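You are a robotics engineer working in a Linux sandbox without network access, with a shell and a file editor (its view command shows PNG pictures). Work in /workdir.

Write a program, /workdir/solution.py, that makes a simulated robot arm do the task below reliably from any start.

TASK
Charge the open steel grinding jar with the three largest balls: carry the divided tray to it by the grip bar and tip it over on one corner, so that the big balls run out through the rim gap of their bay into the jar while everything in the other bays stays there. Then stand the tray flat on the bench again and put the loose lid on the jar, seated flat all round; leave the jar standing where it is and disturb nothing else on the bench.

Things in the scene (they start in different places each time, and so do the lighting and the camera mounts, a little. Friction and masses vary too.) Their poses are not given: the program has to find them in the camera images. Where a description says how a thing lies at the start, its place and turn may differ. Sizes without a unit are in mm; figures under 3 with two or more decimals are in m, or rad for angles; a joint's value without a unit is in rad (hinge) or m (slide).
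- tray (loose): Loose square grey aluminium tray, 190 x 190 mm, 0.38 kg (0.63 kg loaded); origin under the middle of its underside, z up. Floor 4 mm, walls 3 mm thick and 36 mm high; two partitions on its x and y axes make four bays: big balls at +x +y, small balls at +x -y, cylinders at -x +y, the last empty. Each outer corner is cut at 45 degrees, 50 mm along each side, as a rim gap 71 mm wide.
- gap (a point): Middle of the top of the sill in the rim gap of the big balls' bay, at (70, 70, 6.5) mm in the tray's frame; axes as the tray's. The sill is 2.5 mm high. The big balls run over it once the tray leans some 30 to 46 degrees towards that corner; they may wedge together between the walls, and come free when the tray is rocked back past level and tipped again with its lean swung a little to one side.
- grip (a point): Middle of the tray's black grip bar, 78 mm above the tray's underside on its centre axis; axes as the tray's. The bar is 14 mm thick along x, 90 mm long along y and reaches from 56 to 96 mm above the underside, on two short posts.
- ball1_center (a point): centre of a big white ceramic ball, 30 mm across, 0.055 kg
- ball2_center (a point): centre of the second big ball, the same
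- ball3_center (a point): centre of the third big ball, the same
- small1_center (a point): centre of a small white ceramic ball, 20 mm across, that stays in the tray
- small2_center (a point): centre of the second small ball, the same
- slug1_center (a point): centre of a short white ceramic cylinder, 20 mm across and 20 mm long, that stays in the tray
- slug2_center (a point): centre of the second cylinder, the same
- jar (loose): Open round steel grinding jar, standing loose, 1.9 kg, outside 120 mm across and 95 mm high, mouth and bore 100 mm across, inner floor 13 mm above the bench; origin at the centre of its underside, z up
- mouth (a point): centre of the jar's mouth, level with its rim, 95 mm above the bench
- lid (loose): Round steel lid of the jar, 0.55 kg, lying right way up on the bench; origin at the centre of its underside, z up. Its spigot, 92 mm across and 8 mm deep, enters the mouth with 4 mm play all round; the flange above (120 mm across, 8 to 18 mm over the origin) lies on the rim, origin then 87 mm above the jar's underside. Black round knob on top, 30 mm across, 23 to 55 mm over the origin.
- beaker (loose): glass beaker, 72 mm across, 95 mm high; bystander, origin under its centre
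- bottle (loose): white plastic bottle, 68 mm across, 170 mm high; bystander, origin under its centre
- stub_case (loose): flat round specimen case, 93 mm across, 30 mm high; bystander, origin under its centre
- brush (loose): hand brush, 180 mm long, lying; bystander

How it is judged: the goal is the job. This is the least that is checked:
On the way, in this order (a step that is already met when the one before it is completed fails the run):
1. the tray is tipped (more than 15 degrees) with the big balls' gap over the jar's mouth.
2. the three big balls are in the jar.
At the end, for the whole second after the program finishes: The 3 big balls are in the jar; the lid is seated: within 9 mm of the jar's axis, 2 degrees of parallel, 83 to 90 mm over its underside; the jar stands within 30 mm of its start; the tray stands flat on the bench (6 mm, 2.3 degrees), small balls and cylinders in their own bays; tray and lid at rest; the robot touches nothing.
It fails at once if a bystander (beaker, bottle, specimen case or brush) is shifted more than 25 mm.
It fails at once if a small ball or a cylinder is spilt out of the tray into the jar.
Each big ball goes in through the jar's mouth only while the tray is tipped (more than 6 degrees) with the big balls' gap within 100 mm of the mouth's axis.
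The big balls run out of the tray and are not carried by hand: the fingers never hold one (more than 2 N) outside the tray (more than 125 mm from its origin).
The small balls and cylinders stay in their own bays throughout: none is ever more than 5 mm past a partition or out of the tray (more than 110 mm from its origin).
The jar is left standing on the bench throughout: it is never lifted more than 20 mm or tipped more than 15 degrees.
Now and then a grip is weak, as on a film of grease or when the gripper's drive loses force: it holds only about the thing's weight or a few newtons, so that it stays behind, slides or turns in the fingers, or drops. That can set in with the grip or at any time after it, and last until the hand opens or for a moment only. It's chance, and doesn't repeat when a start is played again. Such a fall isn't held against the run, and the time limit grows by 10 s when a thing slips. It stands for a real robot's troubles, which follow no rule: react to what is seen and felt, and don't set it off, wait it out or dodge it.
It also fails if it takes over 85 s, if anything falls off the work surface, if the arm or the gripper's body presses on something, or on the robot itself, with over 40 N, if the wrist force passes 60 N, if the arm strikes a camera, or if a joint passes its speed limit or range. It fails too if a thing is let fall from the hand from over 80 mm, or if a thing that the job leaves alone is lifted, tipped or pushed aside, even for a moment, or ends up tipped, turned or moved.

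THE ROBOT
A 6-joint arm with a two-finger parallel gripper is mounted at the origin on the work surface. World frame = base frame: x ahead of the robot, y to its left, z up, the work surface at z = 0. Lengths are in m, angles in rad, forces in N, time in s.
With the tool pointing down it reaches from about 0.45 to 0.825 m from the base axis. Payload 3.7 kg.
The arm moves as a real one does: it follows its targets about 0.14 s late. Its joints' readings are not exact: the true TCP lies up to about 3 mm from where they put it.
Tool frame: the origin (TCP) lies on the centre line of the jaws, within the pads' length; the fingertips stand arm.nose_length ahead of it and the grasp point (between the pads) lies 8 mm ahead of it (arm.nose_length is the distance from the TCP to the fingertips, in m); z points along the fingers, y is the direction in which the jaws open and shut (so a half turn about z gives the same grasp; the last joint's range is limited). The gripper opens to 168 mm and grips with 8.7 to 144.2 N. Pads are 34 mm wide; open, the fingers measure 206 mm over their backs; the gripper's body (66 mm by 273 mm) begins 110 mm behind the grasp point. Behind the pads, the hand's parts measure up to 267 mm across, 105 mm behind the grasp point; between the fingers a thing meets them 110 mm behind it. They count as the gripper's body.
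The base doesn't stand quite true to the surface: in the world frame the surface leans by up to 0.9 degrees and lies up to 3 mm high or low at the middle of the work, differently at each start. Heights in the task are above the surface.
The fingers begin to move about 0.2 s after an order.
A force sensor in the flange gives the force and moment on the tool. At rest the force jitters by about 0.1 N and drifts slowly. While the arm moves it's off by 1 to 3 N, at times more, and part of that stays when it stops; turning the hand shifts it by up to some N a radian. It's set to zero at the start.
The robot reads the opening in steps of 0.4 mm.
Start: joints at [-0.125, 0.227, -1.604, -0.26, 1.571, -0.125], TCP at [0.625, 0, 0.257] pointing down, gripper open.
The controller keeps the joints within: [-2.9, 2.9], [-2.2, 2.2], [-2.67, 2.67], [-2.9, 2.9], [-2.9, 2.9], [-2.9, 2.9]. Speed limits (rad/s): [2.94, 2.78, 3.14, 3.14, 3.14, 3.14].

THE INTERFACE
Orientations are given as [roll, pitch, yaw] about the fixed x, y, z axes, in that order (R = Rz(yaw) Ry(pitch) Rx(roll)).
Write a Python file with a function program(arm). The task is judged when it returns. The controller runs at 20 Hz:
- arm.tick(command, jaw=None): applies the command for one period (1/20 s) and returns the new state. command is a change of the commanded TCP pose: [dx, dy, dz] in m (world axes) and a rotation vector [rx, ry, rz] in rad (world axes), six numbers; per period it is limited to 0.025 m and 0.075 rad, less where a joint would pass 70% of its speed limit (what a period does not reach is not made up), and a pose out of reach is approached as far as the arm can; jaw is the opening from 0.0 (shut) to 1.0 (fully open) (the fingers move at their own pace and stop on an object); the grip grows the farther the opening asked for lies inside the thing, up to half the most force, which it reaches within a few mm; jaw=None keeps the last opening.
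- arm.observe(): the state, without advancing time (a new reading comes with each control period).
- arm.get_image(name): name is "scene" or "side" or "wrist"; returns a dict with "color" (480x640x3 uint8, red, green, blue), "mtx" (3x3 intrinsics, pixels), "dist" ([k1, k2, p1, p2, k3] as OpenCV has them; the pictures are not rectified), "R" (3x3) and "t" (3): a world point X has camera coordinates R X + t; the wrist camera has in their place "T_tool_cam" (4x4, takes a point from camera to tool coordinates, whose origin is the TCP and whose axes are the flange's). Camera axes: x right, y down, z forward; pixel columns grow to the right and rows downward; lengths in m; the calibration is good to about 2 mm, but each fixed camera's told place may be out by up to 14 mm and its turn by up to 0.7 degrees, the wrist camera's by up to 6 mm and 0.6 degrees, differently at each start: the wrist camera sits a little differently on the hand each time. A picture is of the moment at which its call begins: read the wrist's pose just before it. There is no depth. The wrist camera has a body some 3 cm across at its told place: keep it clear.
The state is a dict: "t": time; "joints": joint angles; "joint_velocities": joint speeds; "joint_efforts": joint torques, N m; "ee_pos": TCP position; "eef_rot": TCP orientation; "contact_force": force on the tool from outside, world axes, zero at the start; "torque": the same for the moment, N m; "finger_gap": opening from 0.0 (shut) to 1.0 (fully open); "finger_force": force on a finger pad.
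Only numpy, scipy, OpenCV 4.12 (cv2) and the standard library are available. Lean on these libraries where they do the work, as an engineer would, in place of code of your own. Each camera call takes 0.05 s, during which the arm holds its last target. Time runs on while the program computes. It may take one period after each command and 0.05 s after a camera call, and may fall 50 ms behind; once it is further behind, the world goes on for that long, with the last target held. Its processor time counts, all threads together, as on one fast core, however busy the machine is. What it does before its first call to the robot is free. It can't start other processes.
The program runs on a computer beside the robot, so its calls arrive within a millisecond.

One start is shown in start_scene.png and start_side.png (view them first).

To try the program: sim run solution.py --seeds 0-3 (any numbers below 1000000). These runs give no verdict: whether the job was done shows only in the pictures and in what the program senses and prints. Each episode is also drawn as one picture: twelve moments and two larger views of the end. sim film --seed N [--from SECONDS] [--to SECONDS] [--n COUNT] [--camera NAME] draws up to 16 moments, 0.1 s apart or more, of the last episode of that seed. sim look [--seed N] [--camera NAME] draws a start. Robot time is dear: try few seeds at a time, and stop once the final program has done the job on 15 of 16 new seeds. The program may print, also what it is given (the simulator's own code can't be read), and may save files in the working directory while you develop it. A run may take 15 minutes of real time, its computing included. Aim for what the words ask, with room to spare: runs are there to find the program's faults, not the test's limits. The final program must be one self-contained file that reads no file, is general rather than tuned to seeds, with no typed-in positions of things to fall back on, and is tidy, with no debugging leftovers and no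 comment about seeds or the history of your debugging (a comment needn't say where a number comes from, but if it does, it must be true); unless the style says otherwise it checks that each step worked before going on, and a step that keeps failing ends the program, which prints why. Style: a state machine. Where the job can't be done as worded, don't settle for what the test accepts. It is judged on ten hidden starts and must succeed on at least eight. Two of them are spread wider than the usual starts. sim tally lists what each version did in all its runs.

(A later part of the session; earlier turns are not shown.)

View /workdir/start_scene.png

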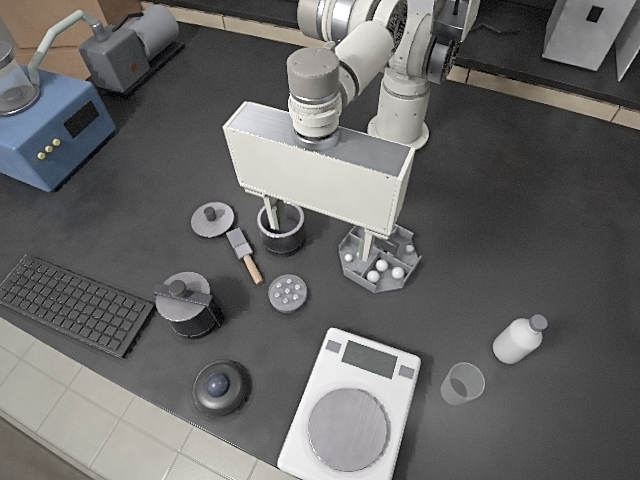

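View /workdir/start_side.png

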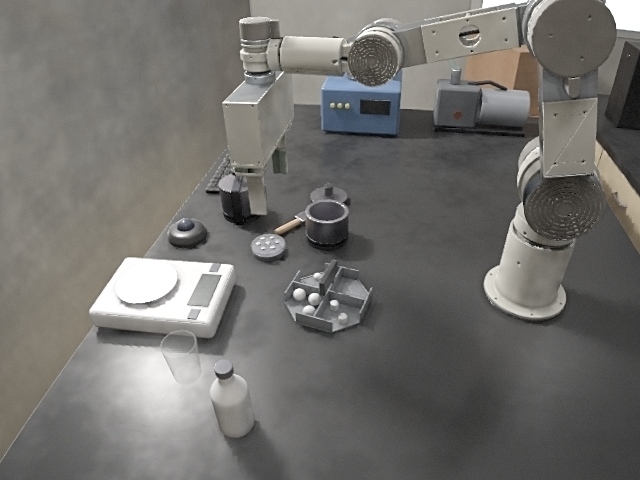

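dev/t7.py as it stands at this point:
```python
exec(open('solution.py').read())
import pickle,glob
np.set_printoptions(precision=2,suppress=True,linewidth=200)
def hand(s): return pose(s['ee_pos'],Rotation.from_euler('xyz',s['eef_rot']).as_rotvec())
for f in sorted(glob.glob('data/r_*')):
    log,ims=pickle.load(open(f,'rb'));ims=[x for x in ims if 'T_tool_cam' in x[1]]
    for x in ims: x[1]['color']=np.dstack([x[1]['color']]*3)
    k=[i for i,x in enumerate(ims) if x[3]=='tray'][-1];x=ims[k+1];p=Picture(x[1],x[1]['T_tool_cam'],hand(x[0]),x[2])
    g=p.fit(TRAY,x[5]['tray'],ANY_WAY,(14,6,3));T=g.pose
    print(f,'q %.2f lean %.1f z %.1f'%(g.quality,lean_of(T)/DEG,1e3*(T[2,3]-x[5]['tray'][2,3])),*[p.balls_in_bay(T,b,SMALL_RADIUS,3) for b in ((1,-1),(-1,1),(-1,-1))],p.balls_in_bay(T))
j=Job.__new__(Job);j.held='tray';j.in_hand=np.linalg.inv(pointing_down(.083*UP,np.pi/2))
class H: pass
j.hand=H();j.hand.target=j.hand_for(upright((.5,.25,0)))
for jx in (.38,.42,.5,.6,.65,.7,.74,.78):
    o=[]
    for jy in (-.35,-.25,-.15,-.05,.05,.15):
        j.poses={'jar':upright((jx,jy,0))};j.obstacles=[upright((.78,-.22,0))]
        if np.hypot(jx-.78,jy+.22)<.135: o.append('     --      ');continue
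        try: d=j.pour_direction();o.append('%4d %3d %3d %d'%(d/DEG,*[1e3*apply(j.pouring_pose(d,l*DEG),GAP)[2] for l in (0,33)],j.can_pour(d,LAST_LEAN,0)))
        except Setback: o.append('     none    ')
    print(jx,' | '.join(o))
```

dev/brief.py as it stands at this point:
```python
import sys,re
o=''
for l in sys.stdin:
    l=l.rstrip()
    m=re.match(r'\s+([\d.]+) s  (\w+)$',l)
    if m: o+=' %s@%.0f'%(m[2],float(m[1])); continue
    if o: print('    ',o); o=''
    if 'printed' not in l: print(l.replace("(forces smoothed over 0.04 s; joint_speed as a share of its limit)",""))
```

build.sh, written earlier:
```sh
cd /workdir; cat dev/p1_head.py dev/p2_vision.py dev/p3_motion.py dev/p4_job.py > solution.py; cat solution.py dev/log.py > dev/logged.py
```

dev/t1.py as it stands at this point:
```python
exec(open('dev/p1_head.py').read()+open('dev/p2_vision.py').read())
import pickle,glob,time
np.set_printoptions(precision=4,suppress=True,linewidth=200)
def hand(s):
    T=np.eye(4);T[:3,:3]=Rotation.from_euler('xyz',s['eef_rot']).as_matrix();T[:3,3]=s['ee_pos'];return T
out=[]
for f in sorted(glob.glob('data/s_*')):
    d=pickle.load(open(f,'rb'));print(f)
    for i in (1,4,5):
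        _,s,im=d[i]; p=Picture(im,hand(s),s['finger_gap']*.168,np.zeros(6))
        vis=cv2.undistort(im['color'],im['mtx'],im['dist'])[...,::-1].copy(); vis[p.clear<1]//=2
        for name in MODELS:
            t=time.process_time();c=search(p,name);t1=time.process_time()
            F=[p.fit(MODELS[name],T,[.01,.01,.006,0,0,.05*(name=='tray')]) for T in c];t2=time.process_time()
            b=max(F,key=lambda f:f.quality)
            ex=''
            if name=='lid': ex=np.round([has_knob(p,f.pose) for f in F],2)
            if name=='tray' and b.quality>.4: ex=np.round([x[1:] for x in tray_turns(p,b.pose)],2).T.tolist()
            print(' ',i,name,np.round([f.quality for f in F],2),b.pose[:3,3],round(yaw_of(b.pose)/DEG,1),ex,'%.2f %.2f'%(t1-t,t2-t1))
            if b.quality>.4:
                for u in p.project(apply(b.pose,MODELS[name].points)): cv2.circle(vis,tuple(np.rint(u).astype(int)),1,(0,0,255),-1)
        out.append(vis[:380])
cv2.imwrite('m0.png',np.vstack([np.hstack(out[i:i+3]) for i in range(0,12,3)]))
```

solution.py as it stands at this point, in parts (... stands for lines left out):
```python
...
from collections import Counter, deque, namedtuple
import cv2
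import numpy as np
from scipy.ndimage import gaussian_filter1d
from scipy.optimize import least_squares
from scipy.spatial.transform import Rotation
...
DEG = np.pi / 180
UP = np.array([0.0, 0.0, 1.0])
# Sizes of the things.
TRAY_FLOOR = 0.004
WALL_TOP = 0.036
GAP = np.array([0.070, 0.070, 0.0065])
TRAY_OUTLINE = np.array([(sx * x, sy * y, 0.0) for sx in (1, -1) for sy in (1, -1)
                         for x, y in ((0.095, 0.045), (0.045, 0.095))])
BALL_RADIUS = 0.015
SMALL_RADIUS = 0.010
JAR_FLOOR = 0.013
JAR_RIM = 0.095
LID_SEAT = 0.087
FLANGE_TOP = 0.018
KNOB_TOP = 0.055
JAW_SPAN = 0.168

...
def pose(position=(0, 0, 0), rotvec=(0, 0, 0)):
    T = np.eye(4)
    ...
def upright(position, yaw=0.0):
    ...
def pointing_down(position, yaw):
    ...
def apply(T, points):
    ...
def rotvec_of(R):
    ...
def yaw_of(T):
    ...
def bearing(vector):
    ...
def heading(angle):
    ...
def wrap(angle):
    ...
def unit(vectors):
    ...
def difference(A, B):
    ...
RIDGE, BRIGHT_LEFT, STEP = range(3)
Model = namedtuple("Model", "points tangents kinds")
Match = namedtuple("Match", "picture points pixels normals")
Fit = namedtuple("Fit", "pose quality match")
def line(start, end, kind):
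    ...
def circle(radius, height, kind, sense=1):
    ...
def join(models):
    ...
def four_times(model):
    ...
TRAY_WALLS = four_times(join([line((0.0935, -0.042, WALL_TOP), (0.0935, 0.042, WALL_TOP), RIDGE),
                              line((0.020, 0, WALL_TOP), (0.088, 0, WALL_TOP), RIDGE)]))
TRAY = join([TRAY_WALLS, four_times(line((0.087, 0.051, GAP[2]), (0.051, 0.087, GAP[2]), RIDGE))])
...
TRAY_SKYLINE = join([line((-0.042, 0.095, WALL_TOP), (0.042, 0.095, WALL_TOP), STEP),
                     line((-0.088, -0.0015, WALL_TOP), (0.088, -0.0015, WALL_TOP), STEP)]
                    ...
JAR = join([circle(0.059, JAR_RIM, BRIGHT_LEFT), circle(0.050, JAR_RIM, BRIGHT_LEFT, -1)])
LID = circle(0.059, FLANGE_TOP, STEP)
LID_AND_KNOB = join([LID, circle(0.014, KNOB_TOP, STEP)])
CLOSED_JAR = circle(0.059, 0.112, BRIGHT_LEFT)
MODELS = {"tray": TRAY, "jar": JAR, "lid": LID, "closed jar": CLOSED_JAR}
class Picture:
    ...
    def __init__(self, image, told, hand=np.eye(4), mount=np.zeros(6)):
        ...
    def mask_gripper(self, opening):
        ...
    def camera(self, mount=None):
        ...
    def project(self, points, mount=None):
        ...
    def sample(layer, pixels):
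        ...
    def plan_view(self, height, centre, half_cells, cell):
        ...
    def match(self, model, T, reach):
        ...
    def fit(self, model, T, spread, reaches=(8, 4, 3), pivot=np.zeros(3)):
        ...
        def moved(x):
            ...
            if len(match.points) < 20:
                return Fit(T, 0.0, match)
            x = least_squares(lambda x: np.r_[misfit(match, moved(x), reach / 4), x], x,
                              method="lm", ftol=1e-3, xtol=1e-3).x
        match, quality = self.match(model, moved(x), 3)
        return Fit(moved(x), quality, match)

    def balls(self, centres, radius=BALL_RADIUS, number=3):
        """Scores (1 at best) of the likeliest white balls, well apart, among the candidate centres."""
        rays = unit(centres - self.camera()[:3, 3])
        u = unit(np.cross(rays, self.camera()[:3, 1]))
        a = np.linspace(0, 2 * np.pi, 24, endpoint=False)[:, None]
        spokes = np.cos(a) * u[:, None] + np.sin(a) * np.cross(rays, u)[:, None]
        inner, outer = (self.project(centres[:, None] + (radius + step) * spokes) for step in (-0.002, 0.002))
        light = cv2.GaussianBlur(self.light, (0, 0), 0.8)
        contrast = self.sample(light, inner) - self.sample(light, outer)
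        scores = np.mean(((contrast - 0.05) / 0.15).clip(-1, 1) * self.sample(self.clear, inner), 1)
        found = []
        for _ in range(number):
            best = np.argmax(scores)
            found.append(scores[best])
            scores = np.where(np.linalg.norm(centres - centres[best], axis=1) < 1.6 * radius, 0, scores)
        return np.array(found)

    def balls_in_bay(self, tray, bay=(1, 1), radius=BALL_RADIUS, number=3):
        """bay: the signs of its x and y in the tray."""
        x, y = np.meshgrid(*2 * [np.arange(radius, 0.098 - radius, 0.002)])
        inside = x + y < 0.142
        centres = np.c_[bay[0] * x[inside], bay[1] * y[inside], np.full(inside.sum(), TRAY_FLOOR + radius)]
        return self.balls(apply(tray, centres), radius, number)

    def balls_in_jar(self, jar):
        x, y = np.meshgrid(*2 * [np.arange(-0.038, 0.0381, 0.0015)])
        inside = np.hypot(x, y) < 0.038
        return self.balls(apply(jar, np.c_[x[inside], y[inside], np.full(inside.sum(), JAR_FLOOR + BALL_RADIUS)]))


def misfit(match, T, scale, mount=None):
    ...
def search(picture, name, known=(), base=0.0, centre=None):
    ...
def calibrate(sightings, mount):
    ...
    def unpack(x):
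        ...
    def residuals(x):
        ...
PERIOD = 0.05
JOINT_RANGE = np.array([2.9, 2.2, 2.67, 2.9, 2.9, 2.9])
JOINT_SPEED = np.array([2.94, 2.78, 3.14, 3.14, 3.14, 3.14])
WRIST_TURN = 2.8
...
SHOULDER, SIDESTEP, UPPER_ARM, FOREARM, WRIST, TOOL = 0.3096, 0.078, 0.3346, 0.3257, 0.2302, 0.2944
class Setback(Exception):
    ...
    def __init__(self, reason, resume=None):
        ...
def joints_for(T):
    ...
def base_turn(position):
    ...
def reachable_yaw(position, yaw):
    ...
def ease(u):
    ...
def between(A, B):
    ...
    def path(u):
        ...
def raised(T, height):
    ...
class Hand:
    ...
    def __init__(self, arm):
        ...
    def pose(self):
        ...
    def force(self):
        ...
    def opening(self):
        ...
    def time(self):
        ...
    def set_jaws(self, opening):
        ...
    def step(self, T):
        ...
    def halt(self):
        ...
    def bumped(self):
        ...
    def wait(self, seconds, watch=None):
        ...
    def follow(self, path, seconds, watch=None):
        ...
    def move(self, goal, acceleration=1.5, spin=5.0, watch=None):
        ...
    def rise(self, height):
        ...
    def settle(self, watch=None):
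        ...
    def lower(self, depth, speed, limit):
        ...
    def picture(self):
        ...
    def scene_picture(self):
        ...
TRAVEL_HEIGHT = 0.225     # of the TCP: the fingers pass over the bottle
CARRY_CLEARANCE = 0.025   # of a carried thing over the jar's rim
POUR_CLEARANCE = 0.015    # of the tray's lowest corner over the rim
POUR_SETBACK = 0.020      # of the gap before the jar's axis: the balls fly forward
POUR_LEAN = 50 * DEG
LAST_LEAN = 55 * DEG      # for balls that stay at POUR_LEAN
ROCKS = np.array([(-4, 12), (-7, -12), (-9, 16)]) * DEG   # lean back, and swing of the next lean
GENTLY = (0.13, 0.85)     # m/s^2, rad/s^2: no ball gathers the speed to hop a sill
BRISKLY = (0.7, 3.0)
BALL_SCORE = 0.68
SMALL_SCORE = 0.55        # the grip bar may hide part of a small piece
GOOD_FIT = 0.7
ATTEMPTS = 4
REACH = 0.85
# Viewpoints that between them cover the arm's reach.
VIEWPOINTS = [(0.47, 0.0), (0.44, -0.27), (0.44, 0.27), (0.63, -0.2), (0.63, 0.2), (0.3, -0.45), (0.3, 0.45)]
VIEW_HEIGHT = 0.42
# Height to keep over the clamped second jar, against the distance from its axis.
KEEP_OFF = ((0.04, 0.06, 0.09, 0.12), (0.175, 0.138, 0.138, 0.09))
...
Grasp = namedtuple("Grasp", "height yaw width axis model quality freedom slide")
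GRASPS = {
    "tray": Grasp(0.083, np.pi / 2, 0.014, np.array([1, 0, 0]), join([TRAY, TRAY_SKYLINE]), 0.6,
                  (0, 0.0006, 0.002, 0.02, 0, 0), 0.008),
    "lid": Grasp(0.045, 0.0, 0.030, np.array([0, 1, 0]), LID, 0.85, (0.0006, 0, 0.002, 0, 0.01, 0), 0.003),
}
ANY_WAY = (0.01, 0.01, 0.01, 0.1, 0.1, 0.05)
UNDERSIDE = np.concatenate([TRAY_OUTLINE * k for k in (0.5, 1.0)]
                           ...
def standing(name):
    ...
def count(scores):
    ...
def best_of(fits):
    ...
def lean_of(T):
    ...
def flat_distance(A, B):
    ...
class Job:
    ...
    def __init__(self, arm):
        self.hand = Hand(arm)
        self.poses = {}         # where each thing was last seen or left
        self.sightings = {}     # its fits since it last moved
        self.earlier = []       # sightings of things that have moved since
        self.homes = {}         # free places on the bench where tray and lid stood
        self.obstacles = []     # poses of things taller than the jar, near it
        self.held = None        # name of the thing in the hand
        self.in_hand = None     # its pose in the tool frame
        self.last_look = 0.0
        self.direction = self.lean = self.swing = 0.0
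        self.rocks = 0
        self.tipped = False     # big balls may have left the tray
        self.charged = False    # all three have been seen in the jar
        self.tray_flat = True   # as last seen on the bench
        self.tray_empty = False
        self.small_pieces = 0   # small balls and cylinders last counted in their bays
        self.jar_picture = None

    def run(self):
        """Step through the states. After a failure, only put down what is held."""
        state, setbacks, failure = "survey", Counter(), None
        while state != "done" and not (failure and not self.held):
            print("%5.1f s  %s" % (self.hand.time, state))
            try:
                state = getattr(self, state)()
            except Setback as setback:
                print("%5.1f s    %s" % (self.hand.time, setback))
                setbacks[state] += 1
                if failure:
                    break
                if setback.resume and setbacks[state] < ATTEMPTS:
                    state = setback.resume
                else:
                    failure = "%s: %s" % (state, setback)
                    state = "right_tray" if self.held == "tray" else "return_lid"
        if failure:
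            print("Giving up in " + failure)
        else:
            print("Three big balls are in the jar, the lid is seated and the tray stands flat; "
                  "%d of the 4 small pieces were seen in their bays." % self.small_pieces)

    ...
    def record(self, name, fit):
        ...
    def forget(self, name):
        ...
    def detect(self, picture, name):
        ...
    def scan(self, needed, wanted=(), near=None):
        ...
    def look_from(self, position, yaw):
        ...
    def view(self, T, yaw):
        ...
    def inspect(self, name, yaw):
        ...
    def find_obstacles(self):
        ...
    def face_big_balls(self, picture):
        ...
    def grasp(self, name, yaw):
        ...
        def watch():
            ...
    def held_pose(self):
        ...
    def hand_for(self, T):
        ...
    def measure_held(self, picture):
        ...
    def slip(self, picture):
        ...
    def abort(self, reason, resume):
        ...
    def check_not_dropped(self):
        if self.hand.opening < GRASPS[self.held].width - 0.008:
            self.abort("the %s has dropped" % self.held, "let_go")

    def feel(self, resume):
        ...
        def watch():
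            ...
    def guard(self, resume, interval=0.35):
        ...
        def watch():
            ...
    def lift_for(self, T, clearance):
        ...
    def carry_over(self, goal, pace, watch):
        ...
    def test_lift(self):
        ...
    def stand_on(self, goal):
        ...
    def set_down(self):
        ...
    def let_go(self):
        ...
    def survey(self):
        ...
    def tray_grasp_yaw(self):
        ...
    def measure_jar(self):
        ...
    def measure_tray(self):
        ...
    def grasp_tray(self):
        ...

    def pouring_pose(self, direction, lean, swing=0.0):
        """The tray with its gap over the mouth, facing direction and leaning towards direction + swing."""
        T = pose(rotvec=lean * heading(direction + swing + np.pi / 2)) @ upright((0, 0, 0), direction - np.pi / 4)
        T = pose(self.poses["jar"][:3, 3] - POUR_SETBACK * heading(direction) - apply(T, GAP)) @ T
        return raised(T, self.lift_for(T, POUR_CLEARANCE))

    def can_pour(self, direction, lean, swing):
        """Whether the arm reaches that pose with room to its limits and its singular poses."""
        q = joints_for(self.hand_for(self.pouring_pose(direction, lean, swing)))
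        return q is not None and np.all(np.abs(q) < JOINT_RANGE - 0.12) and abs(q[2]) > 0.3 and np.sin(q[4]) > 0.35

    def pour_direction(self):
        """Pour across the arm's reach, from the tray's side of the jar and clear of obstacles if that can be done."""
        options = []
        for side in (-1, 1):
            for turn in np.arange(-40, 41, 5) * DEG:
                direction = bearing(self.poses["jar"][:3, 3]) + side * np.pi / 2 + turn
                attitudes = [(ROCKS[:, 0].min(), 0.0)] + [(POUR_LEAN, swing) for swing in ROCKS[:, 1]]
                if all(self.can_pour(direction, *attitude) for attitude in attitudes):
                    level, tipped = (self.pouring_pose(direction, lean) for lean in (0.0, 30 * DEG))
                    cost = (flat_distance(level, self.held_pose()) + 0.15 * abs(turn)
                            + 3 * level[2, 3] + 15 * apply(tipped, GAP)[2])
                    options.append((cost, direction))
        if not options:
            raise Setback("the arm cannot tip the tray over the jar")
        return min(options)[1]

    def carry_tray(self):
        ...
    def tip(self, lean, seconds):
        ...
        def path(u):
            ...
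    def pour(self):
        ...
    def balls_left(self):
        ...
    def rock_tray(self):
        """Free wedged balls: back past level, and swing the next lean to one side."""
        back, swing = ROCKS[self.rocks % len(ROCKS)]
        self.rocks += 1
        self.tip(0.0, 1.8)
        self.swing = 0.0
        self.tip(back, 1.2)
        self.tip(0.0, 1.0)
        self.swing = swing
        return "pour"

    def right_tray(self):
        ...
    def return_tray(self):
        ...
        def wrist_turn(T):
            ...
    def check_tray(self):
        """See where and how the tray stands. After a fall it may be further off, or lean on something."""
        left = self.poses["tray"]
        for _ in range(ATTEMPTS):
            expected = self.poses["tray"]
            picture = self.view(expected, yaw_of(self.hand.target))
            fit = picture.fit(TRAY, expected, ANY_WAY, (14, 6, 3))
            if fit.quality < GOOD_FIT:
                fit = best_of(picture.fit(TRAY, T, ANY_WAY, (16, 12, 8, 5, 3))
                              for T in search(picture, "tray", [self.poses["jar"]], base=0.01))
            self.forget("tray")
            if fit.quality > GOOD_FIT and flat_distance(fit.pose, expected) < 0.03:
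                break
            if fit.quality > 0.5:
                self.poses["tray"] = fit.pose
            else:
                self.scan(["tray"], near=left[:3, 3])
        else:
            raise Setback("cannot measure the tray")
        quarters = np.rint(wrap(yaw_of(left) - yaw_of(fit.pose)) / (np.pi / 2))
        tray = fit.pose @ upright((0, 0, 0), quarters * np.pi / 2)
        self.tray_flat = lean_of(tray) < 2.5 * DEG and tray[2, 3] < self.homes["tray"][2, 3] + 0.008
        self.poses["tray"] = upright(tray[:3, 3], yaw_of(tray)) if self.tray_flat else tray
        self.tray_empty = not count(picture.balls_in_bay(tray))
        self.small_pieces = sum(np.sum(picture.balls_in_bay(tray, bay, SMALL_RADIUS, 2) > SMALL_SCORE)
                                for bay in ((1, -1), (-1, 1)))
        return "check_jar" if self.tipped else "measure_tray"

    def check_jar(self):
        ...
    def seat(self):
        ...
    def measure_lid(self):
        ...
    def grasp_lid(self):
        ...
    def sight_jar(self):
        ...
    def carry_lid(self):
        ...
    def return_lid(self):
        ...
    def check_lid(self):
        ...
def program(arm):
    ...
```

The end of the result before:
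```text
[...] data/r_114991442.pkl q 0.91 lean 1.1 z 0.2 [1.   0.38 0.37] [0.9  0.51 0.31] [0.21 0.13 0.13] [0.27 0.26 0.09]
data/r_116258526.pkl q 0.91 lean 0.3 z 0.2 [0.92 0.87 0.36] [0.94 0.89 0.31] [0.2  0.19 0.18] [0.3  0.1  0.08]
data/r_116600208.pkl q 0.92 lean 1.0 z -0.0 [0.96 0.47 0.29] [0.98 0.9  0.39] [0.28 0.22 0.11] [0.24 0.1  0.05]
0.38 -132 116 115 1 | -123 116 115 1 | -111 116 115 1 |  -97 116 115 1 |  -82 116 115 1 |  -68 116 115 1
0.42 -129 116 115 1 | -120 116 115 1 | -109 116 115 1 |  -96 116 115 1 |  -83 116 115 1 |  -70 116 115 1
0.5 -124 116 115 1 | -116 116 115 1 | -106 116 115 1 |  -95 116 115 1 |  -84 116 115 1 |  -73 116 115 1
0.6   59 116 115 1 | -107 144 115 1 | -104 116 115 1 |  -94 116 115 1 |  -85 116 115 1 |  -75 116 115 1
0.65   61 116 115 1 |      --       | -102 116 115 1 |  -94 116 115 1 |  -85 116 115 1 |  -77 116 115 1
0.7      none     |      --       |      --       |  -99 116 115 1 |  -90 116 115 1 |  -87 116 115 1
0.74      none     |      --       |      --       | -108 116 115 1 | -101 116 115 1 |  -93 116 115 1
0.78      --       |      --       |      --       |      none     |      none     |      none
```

```bash
cd /workdir; python3 - <<'E'
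s=open('dev/p2_vision.py').read()
s=s.replace("def balls(self, centres, radius=BALL_RADIUS, number=3):","def balls(self, centres):").replace("of the likeliest white balls,","of the three likeliest big balls,").replace("(radius + step)","(BALL_RADIUS + step)").replace("range(number)","range(3)").replace("1.6 * radius","1.6 * BALL_RADIUS")
a=s.index("    def balls_in_bay");b=s.index("    def balls_in_jar")
s=s[:a]+'''    def balls_in_bay(self, tray):
        x, y = np.meshgrid(*2 * [np.arange(0.015, 0.083, 0.002)])
        inside = x + y < 0.142
        return self.balls(apply(tray, np.c_[x[inside], y[inside], np.full(inside.sum(), TRAY_FLOOR + BALL_RADIUS)]))

'''+s[b:]
open('dev/p2_vision.py','w').write(s)
s=open('dev/p1_head.py').read().replace("SMALL_RADIUS = 0.010\n","");open('dev/p1_head.py','w').write(s)
s=open('dev/p4_job.py').read()
a=s.index("        self.small_pieces = sum");b=s.index('        return "check_jar" if self.tipped')
s=s[:a]+s[b:]
s=s.replace("SMALL_SCORE = 0.55        # the grip bar may hide part of a small piece\n","")
s=s.replace("        self.small_pieces = 0   # small balls and cylinders last counted in their bays\n","        self.fallen = set()     # names of things that have dropped\n")
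s=s.replace('''            print("Three big balls are in the jar, the lid is seated and the tray stands flat; "
                  "%d of the 4 small pieces were seen in their bays." % self.small_pieces)''','''            print("Done: three big balls are in the jar, the lid is seated and the tray stands flat.")
        if "tray" in self.fallen:
            print("The tray fell on the way: small balls or cylinders may have been thrown out.")''')
s=s.replace('''            self.abort("the %s has dropped"''','''            self.fallen.add(self.held)
            self.abort("the %s has dropped"''')
a=s.index("                attitudes = ");b=s.index("                    options.append")
s=s[:a]+'''                if all(self.can_pour(direction, lean) for lean in (ROCKS[:, 0].min(), POUR_LEAN)):
                    level, tipped = (self.pouring_pose(direction, lean) for lean in (0.0, 30 * DEG))
                    cramped = sum(not self.can_pour(direction, POUR_LEAN, swing) for swing in ROCKS[:, 1])
                    cost = (flat_distance(level, self.held_pose()) + 0.15 * abs(turn) + 0.1 * cramped
                            + 3 * level[2, 3] + 15 * apply(tipped, GAP)[2])
'''+s[b:]
s=s.replace("def can_pour(self, direction, lean, swing):","def can_pour(self, direction, lean, swing=0.0):")
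s=s.replace("        self.swing = swing\n","        self.swing = next(s for s in (swing, -swing, 0.0) if s == 0 or self.can_pour(self.direction, POUR_LEAN, s))\n")
open('dev/p4_job.py','w').write(s)
E
sh dev/build.sh; sed -i '/^for f in sorted/,/^    print(f,/d' dev/t7.py; python3 dev/t7.py
mk(){ cat dev/logged.py dev/inject.py > dev/f_$1.py; cat >> dev/f_$1.py; }
mk a <<'E'
FAULTS=[(lambda j,s:j.held=='tray' and j.held_pose()[2,3]<.006 and s['finger_force']>50 and j.hand.target[2,3]>j.poses['tray'][2,3]+.084,'drop',1.0)]
_cp=Job.can_pour
Job.can_pour=lambda s,d,l,w=0.0: np.sin(d-bearing(s.poses['jar'][:3,3]))>0 and _cp(s,d,l,w)
E
sim run dev/f_a.py --seeds 5 | python3 dev/brief.py; sed -n '/^# ------.* the job/,$p' solution.py
```

```text
0.38 -132 116 115 1 | -123 116 115 1 | -111 116 115 1 |  -97 116 115 1 |  -82 116 115 1 |  -68 116 115 1
0.42 -129 116 115 1 | -120 116 115 1 | -109 116 115 1 |  -96 116 115 1 |  -83 116 115 1 |  -70 116 115 1
0.5 -124 116 115 1 | -116 116 115 1 | -106 116 115 1 |  -95 116 115 1 |  -84 116 115 1 |  -73 116 115 1
0.6   59 116 115 1 | -107 144 115 1 | -104 116 115 1 |  -94 116 115 1 |  -85 116 115 1 |  -75 116 115 1
0.65   61 116 115 1 |      --       | -102 116 115 1 |  -94 116 115 1 |  -85 116 115 1 |  -77 116 115 1
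0.7   63 116 115 1 |      --       |      --       |  -99 116 115 1 |  -90 116 115 1 |  -87 116 115 1
0.74   64 116 115 1 |      --       |      --       | -108 116 115 1 | -101 116 115 1 |  -93 116 115 1
0.78      --       |      --       |      --       | -108 116 115 1 | -101 116 115 1 |  -79 116 115 1
seed 5: ran (62.85 s, 0.5 s of it while the program computed)
  peaks : {'wrist_N': 19.93, 'joint_speed': 0.56}
      survey@0 measure_jar@1 measure_tray@4 grasp_tray@6
       >>> inject drop 1.0 9.37
     10.0 s    the grip has gone weak
      set_down@10
     10.0 s    the tray slipped by 16 mm, 1 deg
      let_go@11 check_tray@12 measure_tray@13 grasp_tray@13 carry_tray@17 pour@25 return_tray@34 set_down@39 let_go@42 check_tray@43 check_jar@44 measure_lid@47 grasp_lid@50 carry_lid@54 set_down@57 let_go@60 check_lid@60
     61.4 s    the lid is 0.3 mm off the axis, -4.1 mm high, leaning 0.9 deg
    Done: three big balls are in the jar, the lid is seated and the tray stands flat.
    LOG data/r_102095116.pkl
seed 5 drawn, picture: /workdir/pics/film_39_5.png
1 run
# ----------------------------------------------------------------- the job

TRAVEL_HEIGHT = 0.225     # of the TCP: the fingers pass over the bottle
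CARRY_CLEARANCE = 0.025   # of a carried thing over the jar's rim
POUR_CLEARANCE = 0.015    # of the tray's lowest corner over the rim
POUR_SETBACK = 0.020      # of the gap before the jar's axis: the balls fly forward
POUR_LEAN = 50 * DEG
LAST_LEAN = 55 * DEG      # for balls that stay at POUR_LEAN
ROCKS = np.array([(-4, 12), (-7, -12), (-9, 16)]) * DEG   # lean back, and swing of the next lean
GENTLY = (0.13, 0.85)     # m/s^2, rad/s^2: no ball gathers the speed to hop a sill
BRISKLY = (0.7, 3.0)
BALL_SCORE = 0.68
GOOD_FIT = 0.7
ATTEMPTS = 4
REACH = 0.85
# Viewpoints that between them cover the arm's reach.
VIEWPOINTS = [(0.47, 0.0), (0.44, -0.27), (0.44, 0.27), (0.63, -0.2), (0.63, 0.2), (0.3, -0.45), (0.3, 0.45)]
VIEW_HEIGHT = 0.42
# Height to keep over the clamped second jar, against the distance from its axis.
KEEP_OFF = ((0.04, 0.06, 0.09, 0.12), (0.175, 0.138, 0.138, 0.09))

# Per thing: the TCP's height over its origin, the tool's yaw on it, the width gripped,
# the thing's axis that the pads press along, its edges seen in the hand, the quality
# that a right fit of them mostly has, its freedom to slip between the pads, and the
# slide that is surely more than measuring error.
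Grasp = namedtuple("Grasp", "height yaw width axis model quality freedom slide")
GRASPS = {
    "tray": Grasp(0.083, np.pi / 2, 0.014, np.array([1, 0, 0]), join([TRAY, TRAY_SKYLINE]), 0.6,
                  (0, 0.0006, 0.002, 0.02, 0, 0), 0.008),
    "lid": Grasp(0.045, 0.0, 0.030, np.array([0, 1, 0]), LID, 0.85, (0.0006, 0, 0.002, 0, 0.01, 0), 0.003),
}
ANY_WAY = (0.01, 0.01, 0.01, 0.1, 0.1, 0.05)
UNDERSIDE = np.concatenate([TRAY_OUTLINE * k for k in (0.5, 1.0)]
                           + [(a + TRAY_OUTLINE) / 2 for a in TRAY_OUTLINE])


def standing(name):
    """The freedom of a thing that stands flat."""
    return 0.01, 0.01, 0.006, 0, 0, 0.05 * (name == "tray")


def count(scores):
    return int(np.sum(scores > BALL_SCORE))


def best_of(fits):
    return max(fits, key=lambda fit: fit.quality, default=None)


def lean_of(T):
    return np.arccos(min(1.0, T[2, 2]))


def flat_distance(A, B):
    return np.linalg.norm(A[:2, 3] - B[:2, 3])


class Job:
    """The state machine. Each state is a method that returns the name of the next."""

    def __init__(self, arm):
        self.hand = Hand(arm)
        self.poses = {}         # where each thing was last seen or left
        self.sightings = {}     # its fits since it last moved
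        self.earlier = []       # sightings of things that have moved since
        self.homes = {}         # free places on the bench where tray and lid stood
        self.obstacles = []     # poses of things taller than the jar, near it
        self.held = None        # name of the thing in the hand
        self.in_hand = None     # its pose in the tool frame
        self.last_look = 0.0
        self.direction = self.lean = self.swing = 0.0
        self.rocks = 0
        self.tipped = False     # big balls may have left the tray
        self.charged = False    # all three have been seen in the jar
        self.tray_flat = True   # as last seen on the bench
        self.tray_empty = False
        self.fallen = set()     # names of things that have dropped
        self.jar_picture = None

    def run(self):
        """Step through the states. After a failure, only put down what is held."""
        state, setbacks, failure = "survey", Counter(), None
        while state != "done" and not (failure and not self.held):
            print("%5.1f s  %s" % (self.hand.time, state))
            try:
                state = getattr(self, state)()
            except Setback as setback:
                print("%5.1f s    %s" % (self.hand.time, setback))
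                setbacks[state] += 1
                if failure:
                    break
                if setback.resume and setbacks[state] < ATTEMPTS:
                    state = setback.resume
                else:
                    failure = "%s: %s" % (state, setback)
                    state = "right_tray" if self.held == "tray" else "return_lid"
        if failure:
            print("Giving up in " + failure)
        else:
            print("Done: three big balls are in the jar, the lid is seated and the tray stands flat.")
        if "tray" in self.fallen:
            print("The tray fell on the way: small balls or cylinders may have been thrown out.")

    # ---- seeing

    def record(self, name, fit):
        """Add a sighting, and refine the camera's mounting and the poses with it."""
        self.sightings.setdefault(name, []).append(fit)
        self.hand.mount, poses = calibrate(list(self.sightings.values()) + self.earlier, self.hand.mount)
        self.poses.update(zip(self.sightings, poses))
        fit.match.picture.mount = self.hand.mount

    def forget(self, name):
        """The thing moves: its sightings go on serving the calibration only."""
        fits = self.sightings.pop(name, [])
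        if len(fits) > 1:
            self.earlier.append(fits)

    def detect(self, picture, name):
        """The fit of a thing standing on the bench anywhere in the picture, or None."""
        others = [T for other, T in self.poses.items() if other != name and (other == "jar" or name == "lid")]
        fits = [picture.fit(MODELS[name], T, standing(name)) for T in search(picture, name, others)]
        fits = [fit for fit in fits if np.hypot(*fit.pose[:2, 3]) < REACH and abs(fit.pose[2, 3]) < 0.025
                and fit.quality > (0.85 if name == "lid" else GOOD_FIT)]
        return best_of(fits)

    def scan(self, needed, wanted=(), near=None):
        """Visit viewpoints, the nearest first, until the needed things are found. Note the wanted ones too."""
        for x, y in sorted(VIEWPOINTS, key=lambda point: 0 if near is None else np.linalg.norm(near[:2] - point)):
            picture = self.look_from((x, y, VIEW_HEIGHT), 0.5 * np.arctan2(y, x))
            for name in (*needed, *wanted):
                if name not in self.sightings and (fit := self.detect(picture, name)):
                    self.record(name, fit)
            if all(name in self.sightings for name in needed):
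                return
        raise Setback("cannot find the " + " or the ".join(n for n in needed if n not in self.sightings))

    def look_from(self, position, yaw):
        hand = self.hand
        hand.rise(TRAVEL_HEIGHT)
        hand.set_jaws(JAW_SPAN)
        hand.move(pointing_down(position, reachable_yaw(position, yaw)))
        hand.settle()
        return hand.picture()

    def view(self, T, yaw):
        """A picture from nearly straight above T."""
        position = T[:3, 3] - 0.06 * heading(yaw) - 0.019 * heading(yaw + np.pi / 2)
        radius = np.hypot(*position[:2])
        position[:2] *= np.clip(radius, 0.41, 0.8) / radius
        position[2] = TRAVEL_HEIGHT
        return self.look_from(position, yaw)

    def inspect(self, name, yaw):
        """Measure a standing thing from close above, looking further if it is not where it was."""
        for _ in range(ATTEMPTS):
            picture = self.view(self.poses[name], yaw)
            fit = picture.fit(MODELS[name], self.poses[name], standing(name), (14, 6, 3))
            if fit.quality > GOOD_FIT:
                self.record(name, fit)
                return picture
            self.forget(name)
            if fit := self.detect(picture, name):
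                self.poses[name] = fit.pose
            else:
                self.scan([name], near=self.poses[name][:3, 3])
        raise Setback("cannot measure the " + name)

    def find_obstacles(self):
        """Look for the clamped second jar in the scene camera, whose error the open jar shows."""
        picture, jar = self.hand.scene_picture(), self.poses["jar"]
        flat = (0.02, 0.02, 0, 0, 0, 0)
        seen = picture.fit(JAR, jar, flat, (12, 6, 3))
        error = pose(jar[:3, 3] - seen.pose[:3, 3]) if seen.quality > GOOD_FIT else np.eye(4)
        fits = [picture.fit(CLOSED_JAR, T, flat) for T in search(picture, "closed jar", [jar], centre=jar[:3, 3])]
        best = best_of(fits)
        self.obstacles = [error @ best.pose] if best.quality > 0.6 else []

    def face_big_balls(self, picture):
        """The walls fix the tray's yaw to a quarter turn, and the big balls tell which."""
        turns = [upright((0, 0, 0), k * np.pi / 2) for k in range(4)]
        turn = max(turns, key=lambda turn: np.sum(picture.balls_in_bay(self.poses["tray"] @ turn) ** 3))
        self.poses["tray"] = self.poses["tray"] @ turn
        self.sightings["tray"] = [
            Fit(fit.pose @ turn, fit.quality, fit.match._replace(points=apply(turn.T, fit.match.points)))
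            for fit in self.sightings["tray"]]

    # ---- holding

    def grasp(self, name, yaw):
        """Grip a thing by its bar or knob, and measure how it sits in the hand."""
        hand, grasp = self.hand, GRASPS[name]
        thing = self.poses[name]
        goal = thing @ pointing_down(grasp.height * UP, reachable_yaw(thing[:3, 3], yaw) - yaw_of(thing))
        hand.set_jaws(grasp.width + 0.04)
        hand.move(goal @ pose(min(-0.05, goal[2, 3] - TRAVEL_HEIGHT) * UP), 1.0)

        def watch():
            if hand.bumped():
                self.forget(name)
                self.abort("the fingers ran into something", "check_" + name)
        hand.move(goal, 0.55, watch=watch)
        hand.wait(0.15, watch)
        for opening in np.linspace(grasp.width + 0.02, grasp.width - 0.012, 14):
            hand.set_jaws(opening)
            hand.wait(PERIOD)
        for _ in range(15):
            hand.wait(PERIOD)
            if hand.state["finger_force"] > 50:
                break
        hand.wait(0.15)
        self.forget(name)
        self.held = name
        self.in_hand = np.linalg.inv(pointing_down(grasp.height * UP, grasp.yaw))
        if abs(hand.opening - grasp.width) > 0.008 or hand.state["finger_force"] < 25:
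            raise Setback("poor grip: %.0f mm, %.0f N" % (1000 * hand.opening, hand.state["finger_force"]), "let_go")
        picture = hand.picture()
        fit = best_of(picture.fit(MODELS[name], picture.hand @ self.in_hand, standing(name), reaches)
                      for reaches in ((6, 3), (20, 10, 5, 3)))
        if fit.quality < 0.6:
            raise Setback("cannot see the %s in the hand" % name, "let_go")
        self.in_hand = np.linalg.inv(picture.hand) @ fit.pose

    def held_pose(self):
        return self.hand.target @ self.in_hand

    def hand_for(self, T):
        """The hand's pose that puts the held thing at T."""
        return T @ np.linalg.inv(self.in_hand)

    def measure_held(self, picture):
        """The held thing's pose in the tool frame, or None. It may have slid, or swung about the pads."""
        grasp, expected = GRASPS[self.held], picture.hand @ self.in_hand
        pivot = grasp.height * UP
        fit = picture.fit(grasp.model, expected, grasp.freedom, (5, 3), pivot)
        if fit.quality < grasp.quality:
            guesses = [expected @ pose(pivot, swing * DEG * grasp.axis) @ pose(-pivot - slide * UP)
                       for swing in range(-39, 40, 3) for slide in (0, 0.008, 0.016)]
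            guesses.sort(key=lambda T: -picture.match(grasp.model, T, 3)[1])
            rival = best_of(picture.fit(grasp.model, T, grasp.freedom, (8, 5, 3), pivot) for T in guesses[:4])
            if rival.quality > fit.quality + 0.12:
                fit = rival
        return np.linalg.inv(picture.hand) @ fit.pose if fit.quality > 0.33 else None

    def slip(self, picture):
        """What the picture shows to be wrong with the hold, if anything. Follows a slip in in_hand."""
        self.last_look = self.hand.time
        measured = self.measure_held(picture)
        if measured is None:
            return "the %s is out of place in the hand" % self.held
        pivot = pose(GRASPS[self.held].height * UP)
        distance, angle = difference(measured @ pivot, self.in_hand @ pivot)
        if distance > GRASPS[self.held].slide or angle > 3 * DEG:
            self.in_hand = measured
            return "the %s slipped by %.0f mm, %.0f deg" % (self.held, 1000 * distance, angle / DEG)
        return None

    def abort(self, reason, resume):
        """Stop at once, so that a falling thing drags nothing along."""
        self.hand.halt()
        raise Setback(reason, resume)

    def check_not_dropped(self):
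        if self.hand.opening < GRASPS[self.held].width - 0.008:
            self.fallen.add(self.held)
            self.abort("the %s has dropped" % self.held, "let_go")

    def feel(self, resume):
        """A watch for moves with a thing in the hand: is it still there, and does it move freely?"""
        def watch():
            self.check_not_dropped()
            if self.hand.bumped():
                self.abort("the %s ran into something" % self.held, resume)
        return watch

    def guard(self, resume, interval=0.35):
        """A watch that also minds the grip's force, and now and then looks for slips."""
        hand, feel = self.hand, self.feel(resume)

        def watch():
            feel()
            if hand.state["finger_force"] < 20:
                self.abort("the grip has gone weak", resume)
            if hand.time - self.last_look > interval and (trouble := self.slip(hand.picture())):
< truncated lines 306-323 >
...d.target, height - start[2, 3]), 0.4, watch=watch)
        hand.move(self.hand_for(raised(goal, height - goal[2, 3])), *pace, watch)

    def test_lift(self):
        """Raise the thing a little and make sure that it comes along."""
        hand = self.hand
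        hand.move(raised(hand.target, 0.015), 0.3)
        hand.wait(0.2)
        self.guard("set_down", interval=0)()

    def stand_on(self, goal):
        """Lower the held thing, already over goal, until it is felt to stand."""
        hand = self.hand
        for _ in range(3):
            trouble = self.slip(hand.picture())
            if trouble:
                print("%5.1f s    %s" % (hand.time, trouble))
            if self.held_pose()[2, 3] < goal[2, 3] + 0.025 and not trouble:
                break
            height = min(0.02, self.held_pose()[2, 3] - goal[2, 3] + 0.1 * lean_of(self.held_pose()))
            hand.move(self.hand_for(raised(goal, height)), 0.5, 1.0, self.check_not_dropped)
            hand.settle(self.check_not_dropped)
        hand.lower(self.held_pose()[2, 3] - goal[2, 3] + 0.01, 0.016, 3.5)

    # ---- states: either thing

    def set_down(self):
        """Put the held thing down where it is."""
        place = self.poses[self.held]
        self.stand_on(upright(place[:3, 3], yaw_of(self.held_pose())))
        return "let_go"

    def let_go(self):
        hand, name = self.hand, self.held
        left = self.held_pose()
        self.poses[name] = upright((*left[:2, 3], self.poses[name][2, 3]), yaw_of(left))
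        width = max(hand.opening, GRASPS[name].width) + 0.04
        hand.set_jaws(width)
        for _ in range(30):
            hand.wait(PERIOD)
            if hand.opening > width - 0.01:
                break
        else:
            raise Setback("the fingers do not open", "let_go")
        self.held = None
        hand.rise(TRAVEL_HEIGHT)
        return "check_" + name

    # ---- states: the tray

    def survey(self):
        self.scan(["jar", "tray"], ["lid"])
        self.face_big_balls(self.sightings["tray"][-1].match.picture)
        self.find_obstacles()
        return "measure_jar"

    def tray_grasp_yaw(self):
        """The camera goes on the big balls' side, to watch them."""
        return yaw_of(self.poses["tray"]) + GRASPS["tray"].yaw

    def measure_jar(self):
        """Seen with the hand turned aside, the jar also shows how the camera is mounted."""
        side = np.sign(wrap(self.tray_grasp_yaw() - base_turn(self.poses["tray"][:3, 3])))
        self.inspect("jar", side * 75 * DEG)
        return "measure_tray"

    def measure_tray(self):
        yaw = self.tray_grasp_yaw()
        picture = self.inspect("tray", yaw)
        self.face_big_balls(picture)
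        if not count(picture.balls_in_bay(self.poses["tray"])):
            raise Setback("no big ball is to be seen in the tray", "measure_tray")
        if abs(wrap(self.tray_grasp_yaw() - yaw)) > 30 * DEG:
            raise Setback("the big balls lie in another bay than it seemed", "measure_tray")
        self.homes.setdefault("tray", self.poses["tray"])
        return "grasp_tray"

    def grasp_tray(self):
        """Where the last joint falls short of the yaw, by 20 degrees at most, the jaws turn the tray into line."""
        self.grasp("tray", self.tray_grasp_yaw())
        self.test_lift()
        return "return_tray" if self.charged else "carry_tray"

    def pouring_pose(self, direction, lean, swing=0.0):
        """The tray with its gap over the mouth, facing direction and leaning towards direction + swing."""
        T = pose(rotvec=lean * heading(direction + swing + np.pi / 2)) @ upright((0, 0, 0), direction - np.pi / 4)
        T = pose(self.poses["jar"][:3, 3] - POUR_SETBACK * heading(direction) - apply(T, GAP)) @ T
        return raised(T, self.lift_for(T, POUR_CLEARANCE))

    def can_pour(self, direction, lean, swing=0.0):
        """Whether the arm reaches that pose with room to its limits and its singular poses."""
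        q = joints_for(self.hand_for(self.pouring_pose(direction, lean, swing)))
        return q is not None and np.all(np.abs(q) < JOINT_RANGE - 0.12) and abs(q[2]) > 0.3 and np.sin(q[4]) > 0.35

    def pour_direction(self):
        """Pour across the arm's reach, from the tray's side of the jar and clear of obstacles if that can be done."""
        options = []
        for side in (-1, 1):
            for turn in np.arange(-40, 41, 5) * DEG:
                direction = bearing(self.poses["jar"][:3, 3]) + side * np.pi / 2 + turn
                if all(self.can_pour(direction, lean) for lean in (ROCKS[:, 0].min(), POUR_LEAN)):
                    level, tipped = (self.pouring_pose(direction, lean) for lean in (0.0, 30 * DEG))
                    cramped = sum(not self.can_pour(direction, POUR_LEAN, swing) for swing in ROCKS[:, 1])
                    cost = (flat_distance(level, self.held_pose()) + 0.15 * abs(turn) + 0.1 * cramped
                            + 3 * level[2, 3] + 15 * apply(tipped, GAP)[2])
                    options.append((cost, direction))
        if not options:
            raise Setback("the arm cannot tip the tray over the jar")
        return min(options)[1]

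    def carry_tray(self):
        self.direction, self.lean, self.swing = self.pour_direction(), 0.0, 0.0
        level, guard = self.pouring_pose(self.direction, 0.0), self.guard("right_tray")
        self.carry_over(level, GENTLY, guard)
        self.hand.move(self.hand_for(level), 0.2, watch=guard)
        return "pour"

    def tip(self, lean, seconds):
        start = self.lean

        def path(u):
            between_leans = start + (lean - start) * (3 - 2 * u) * u * u
            return self.hand_for(self.pouring_pose(self.direction, between_leans, self.swing))
        self.hand.follow(path, seconds, self.guard("right_tray"))
        self.lean = lean

    def pour(self):
        """A slight lean first gathers the balls at the sill; then they are tipped over it."""
        self.tipped = True
        self.tip(3 * DEG, 1.8)
        self.tip(POUR_LEAN, 3.3)
        left = self.balls_left()
        if left and self.can_pour(self.direction, LAST_LEAN, self.swing):
            self.tip(LAST_LEAN, 0.6)
            left = self.balls_left()
        if left:
            raise Setback("%d big balls are stuck in the tray" % left, "rock_tray")
        self.tip(0.0, 2.2)
        return "return_tray"

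    def balls_left(self):
        """Give the balls a moment to run, and count those that stay."""
        for _ in range(2):
            self.hand.wait(0.3, self.guard("right_tray"))
            picture = self.hand.picture()
            left = count(picture.balls_in_bay(picture.hand @ self.in_hand))
            if not left:
                break
        return left

    def rock_tray(self):
        """Free wedged balls: back past level, and swing the next lean to one side."""
        back, swing = ROCKS[self.rocks % len(ROCKS)]
        self.rocks += 1
        self.tip(0.0, 1.8)
        self.swing = 0.0
        self.tip(back, 1.2)
        self.tip(0.0, 1.0)
        self.swing = next(s for s in (swing, -swing, 0.0) if s == 0 or self.can_pour(self.direction, POUR_LEAN, s))
        return "pour"

    def right_tray(self):
        """After trouble on the way: level the tray where it is, however it now hangs, and raise it."""
        self.slip(self.hand.picture())
        tray = self.held_pose()
        level = upright(tray[:3, 3], yaw_of(tray))
        level = raised(level, max(0.0, self.lift_for(level, CARRY_CLEARANCE)))
        self.hand.move(self.hand_for(level), 0.6, 2.0, self.check_not_dropped)
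        self.hand.settle(self.check_not_dropped)
        self.slip(self.hand.picture())
        return "return_tray"

    def return_tray(self):
        """Back to its place, at the handiest of the four yaws that cover the same patch of bench."""
        def wrist_turn(T):
            return wrap(yaw_of(T) - base_turn(T[:3, 3]))
        places = [self.homes["tray"] @ upright((0, 0, 0), k * np.pi / 2) for k in range(4)]
        self.poses["tray"] = min((T for T in places if abs(wrist_turn(self.hand_for(T))) < WRIST_TURN),
                                 key=lambda T: abs(wrist_turn(self.hand_for(T)) - wrist_turn(self.hand.target)))
        self.carry_over(self.poses["tray"], GENTLY, self.feel("right_tray"))
        return "set_down"

    def check_tray(self):
        """See where and how the tray stands. After a fall it may be further off, or lean on something."""
        left = self.poses["tray"]
        for _ in range(ATTEMPTS):
            expected = self.poses["tray"]
            picture = self.view(expected, yaw_of(self.hand.target))
            fit = picture.fit(TRAY, expected, ANY_WAY, (14, 6, 3))
            if fit.quality < GOOD_FIT:
                fit = best_of(picture.fit(TRAY, T, ANY_WAY, (16, 12, 8, 5, 3))
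                              for T in search(picture, "tray", [self.poses["jar"]], base=0.01))
            self.forget("tray")
            if fit.quality > GOOD_FIT and flat_distance(fit.pose, expected) < 0.03:
                break
            if fit.quality > 0.5:
                self.poses["tray"] = fit.pose
            else:
                self.scan(["tray"], near=left[:3, 3])
        else:
            raise Setback("cannot measure the tray")
        quarters = np.rint(wrap(yaw_of(left) - yaw_of(fit.pose)) / (np.pi / 2))
        tray = fit.pose @ upright((0, 0, 0), quarters * np.pi / 2)
        self.tray_flat = lean_of(tray) < 2.5 * DEG and tray[2, 3] < self.homes["tray"][2, 3] + 0.008
        self.poses["tray"] = upright(tray[:3, 3], yaw_of(tray)) if self.tray_flat else tray
        self.tray_empty = not count(picture.balls_in_bay(tray))
        return "check_jar" if self.tipped else "measure_tray"

    def check_jar(self):
        """Count the balls. If the tray has none of the missing ones, look again from elsewhere, round any glare."""
        self.forget("jar")
        for turn in np.array([0, 60, -60]) * DEG:
            self.jar_picture = self.inspect("jar", base_turn(self.poses["jar"][:3, 3]) + turn)
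            found = count(self.jar_picture.balls_in_jar(self.poses["jar"]))
            self.charged |= found == 3
            if self.charged and not self.tray_flat:
                raise Setback("the tray does not stand flat", "grasp_tray")
            if self.charged:
                return "measure_lid"
            if not self.tray_empty:
                raise Setback("%d big balls are in the jar, and more in the tray" % found, "measure_tray")
        raise Setback("only %d big balls are in the jar, and none is in the tray" % found)

    # ---- states: the lid

    def seat(self):
        """The seated lid's pose. It comes from the last picture of the jar alone, taken at the
        yaw at which the lid goes on, so that the camera's error is the same for jar and lid."""
        self.jar_picture.mount = self.hand.mount
        jar = self.jar_picture.fit(JAR, self.poses["jar"], (0.01, 0.01, 0, 0, 0, 0)).pose
        return upright(jar[:3, 3] + LID_SEAT * UP, yaw_of(self.jar_picture.hand))

    def measure_lid(self):
        """A lid not seen so far is sought first on the side of the jar away from the tray."""
        if "lid" not in self.poses:
            self.scan(["lid"], near=2 * self.poses["jar"][:3, 3] - self.poses["tray"][:3, 3])
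        self.inspect("lid", base_turn(self.poses["lid"][:3, 3]))
        self.homes["lid"] = self.poses["lid"]
        return "grasp_lid"

    def grasp_lid(self):
        """Near an obstacle, the gripper's long body is turned across the way to it."""
        lid = self.poses["lid"]
        yaw = base_turn(lid[:3, 3])
        for obstacle in self.obstacles:
            if flat_distance(obstacle, lid) < 0.22:
                yaw += wrap(2 * (bearing(obstacle[:3, 3] - lid[:3, 3]) - yaw)) / 2
        self.grasp("lid", yaw)
        self.test_lift()
        return "sight_jar" if flat_distance(lid, self.poses["jar"]) < 0.11 else "carry_lid"

    def sight_jar(self):
        """A lid that lay askew may have moved the jar: hold it aside and measure the jar again."""
        hand, seat = self.hand, self.seat()
        aside = min((seat @ pose((-0.04, y, 0)) for y in (-0.14, 0.14)),
                    key=lambda T: flat_distance(T, self.homes["lid"]))
        self.carry_over(aside, BRISKLY, self.guard("return_lid"))
        hand.settle(self.check_not_dropped)
        picture = hand.picture()
        fit = best_of(picture.fit(JAR, T, (0.01, 0.01, 0, 0, 0, 0))
                      for T in search(picture, "jar", base=self.poses["jar"][2, 3]))
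        if fit.quality < GOOD_FIT:
            raise Setback("cannot see the jar", "return_lid")
        self.forget("jar")
        self.poses["jar"], self.jar_picture = fit.pose, picture
        return "carry_lid"

    def carry_lid(self):
        seat = self.seat()
        self.carry_over(seat, BRISKLY, self.guard("return_lid"))
        self.poses["lid"] = seat
        return "set_down"

    def return_lid(self):
        """Put a slipping lid down on the nearer of its place on the bench and the jar."""
        self.hand.wait(0.2, self.check_not_dropped)
        self.slip(self.hand.picture())
        lid = self.held_pose()
        place = min(upright(self.homes["lid"][:3, 3], yaw_of(lid)), self.seat(), key=lambda T: flat_distance(T, lid))
        if flat_distance(place, lid) > 0.005:
            self.carry_over(place, BRISKLY, self.feel("return_lid"))
        self.poses["lid"] = place
        return "set_down"

    def check_lid(self):
        """See whether the lid is seated, lies askew on the jar, or is elsewhere."""
        seat = self.seat()
        if flat_distance(self.poses["lid"], seat) > 0.2:
            return "measure_lid"
        picture = self.view(seat, yaw_of(seat))
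        if best_of(picture.fit(JAR, T, standing("jar")) for T in search(picture, "jar")).quality > 0.85:
            if flat_distance(self.poses["lid"], seat) < 0.11:
                del self.poses["lid"]
            raise Setback("the jar is still open", "check_jar")
        lid = best_of(picture.fit(LID_AND_KNOB, T, (*ANY_WAY[:5], 0), (12, 6, 3))
                      for T in [seat] + search(picture, "lid", base=seat[2, 3] + 0.005))
        offset, height, lean = flat_distance(lid.pose, seat), lid.pose[2, 3] - seat[2, 3], lean_of(lid.pose)
        if lid.quality < GOOD_FIT or offset > 0.09 or abs(height) > 0.03:
            raise Setback("cannot make out the lid on the jar", "check_lid")
        report = "%.1f mm off the axis, %.1f mm high, leaning %.1f deg" % (1000 * offset, 1000 * height, lean / DEG)
        if height > 0.004 or lean > 2.5 * DEG:
            self.poses["lid"] = lid.pose
            raise Setback("the lid is not seated: " + report, "grasp_lid")
        print("%5.1f s    the lid is %s" % (self.hand.time, report))
        return "done"


def program(arm):
    Job(arm).run()
```

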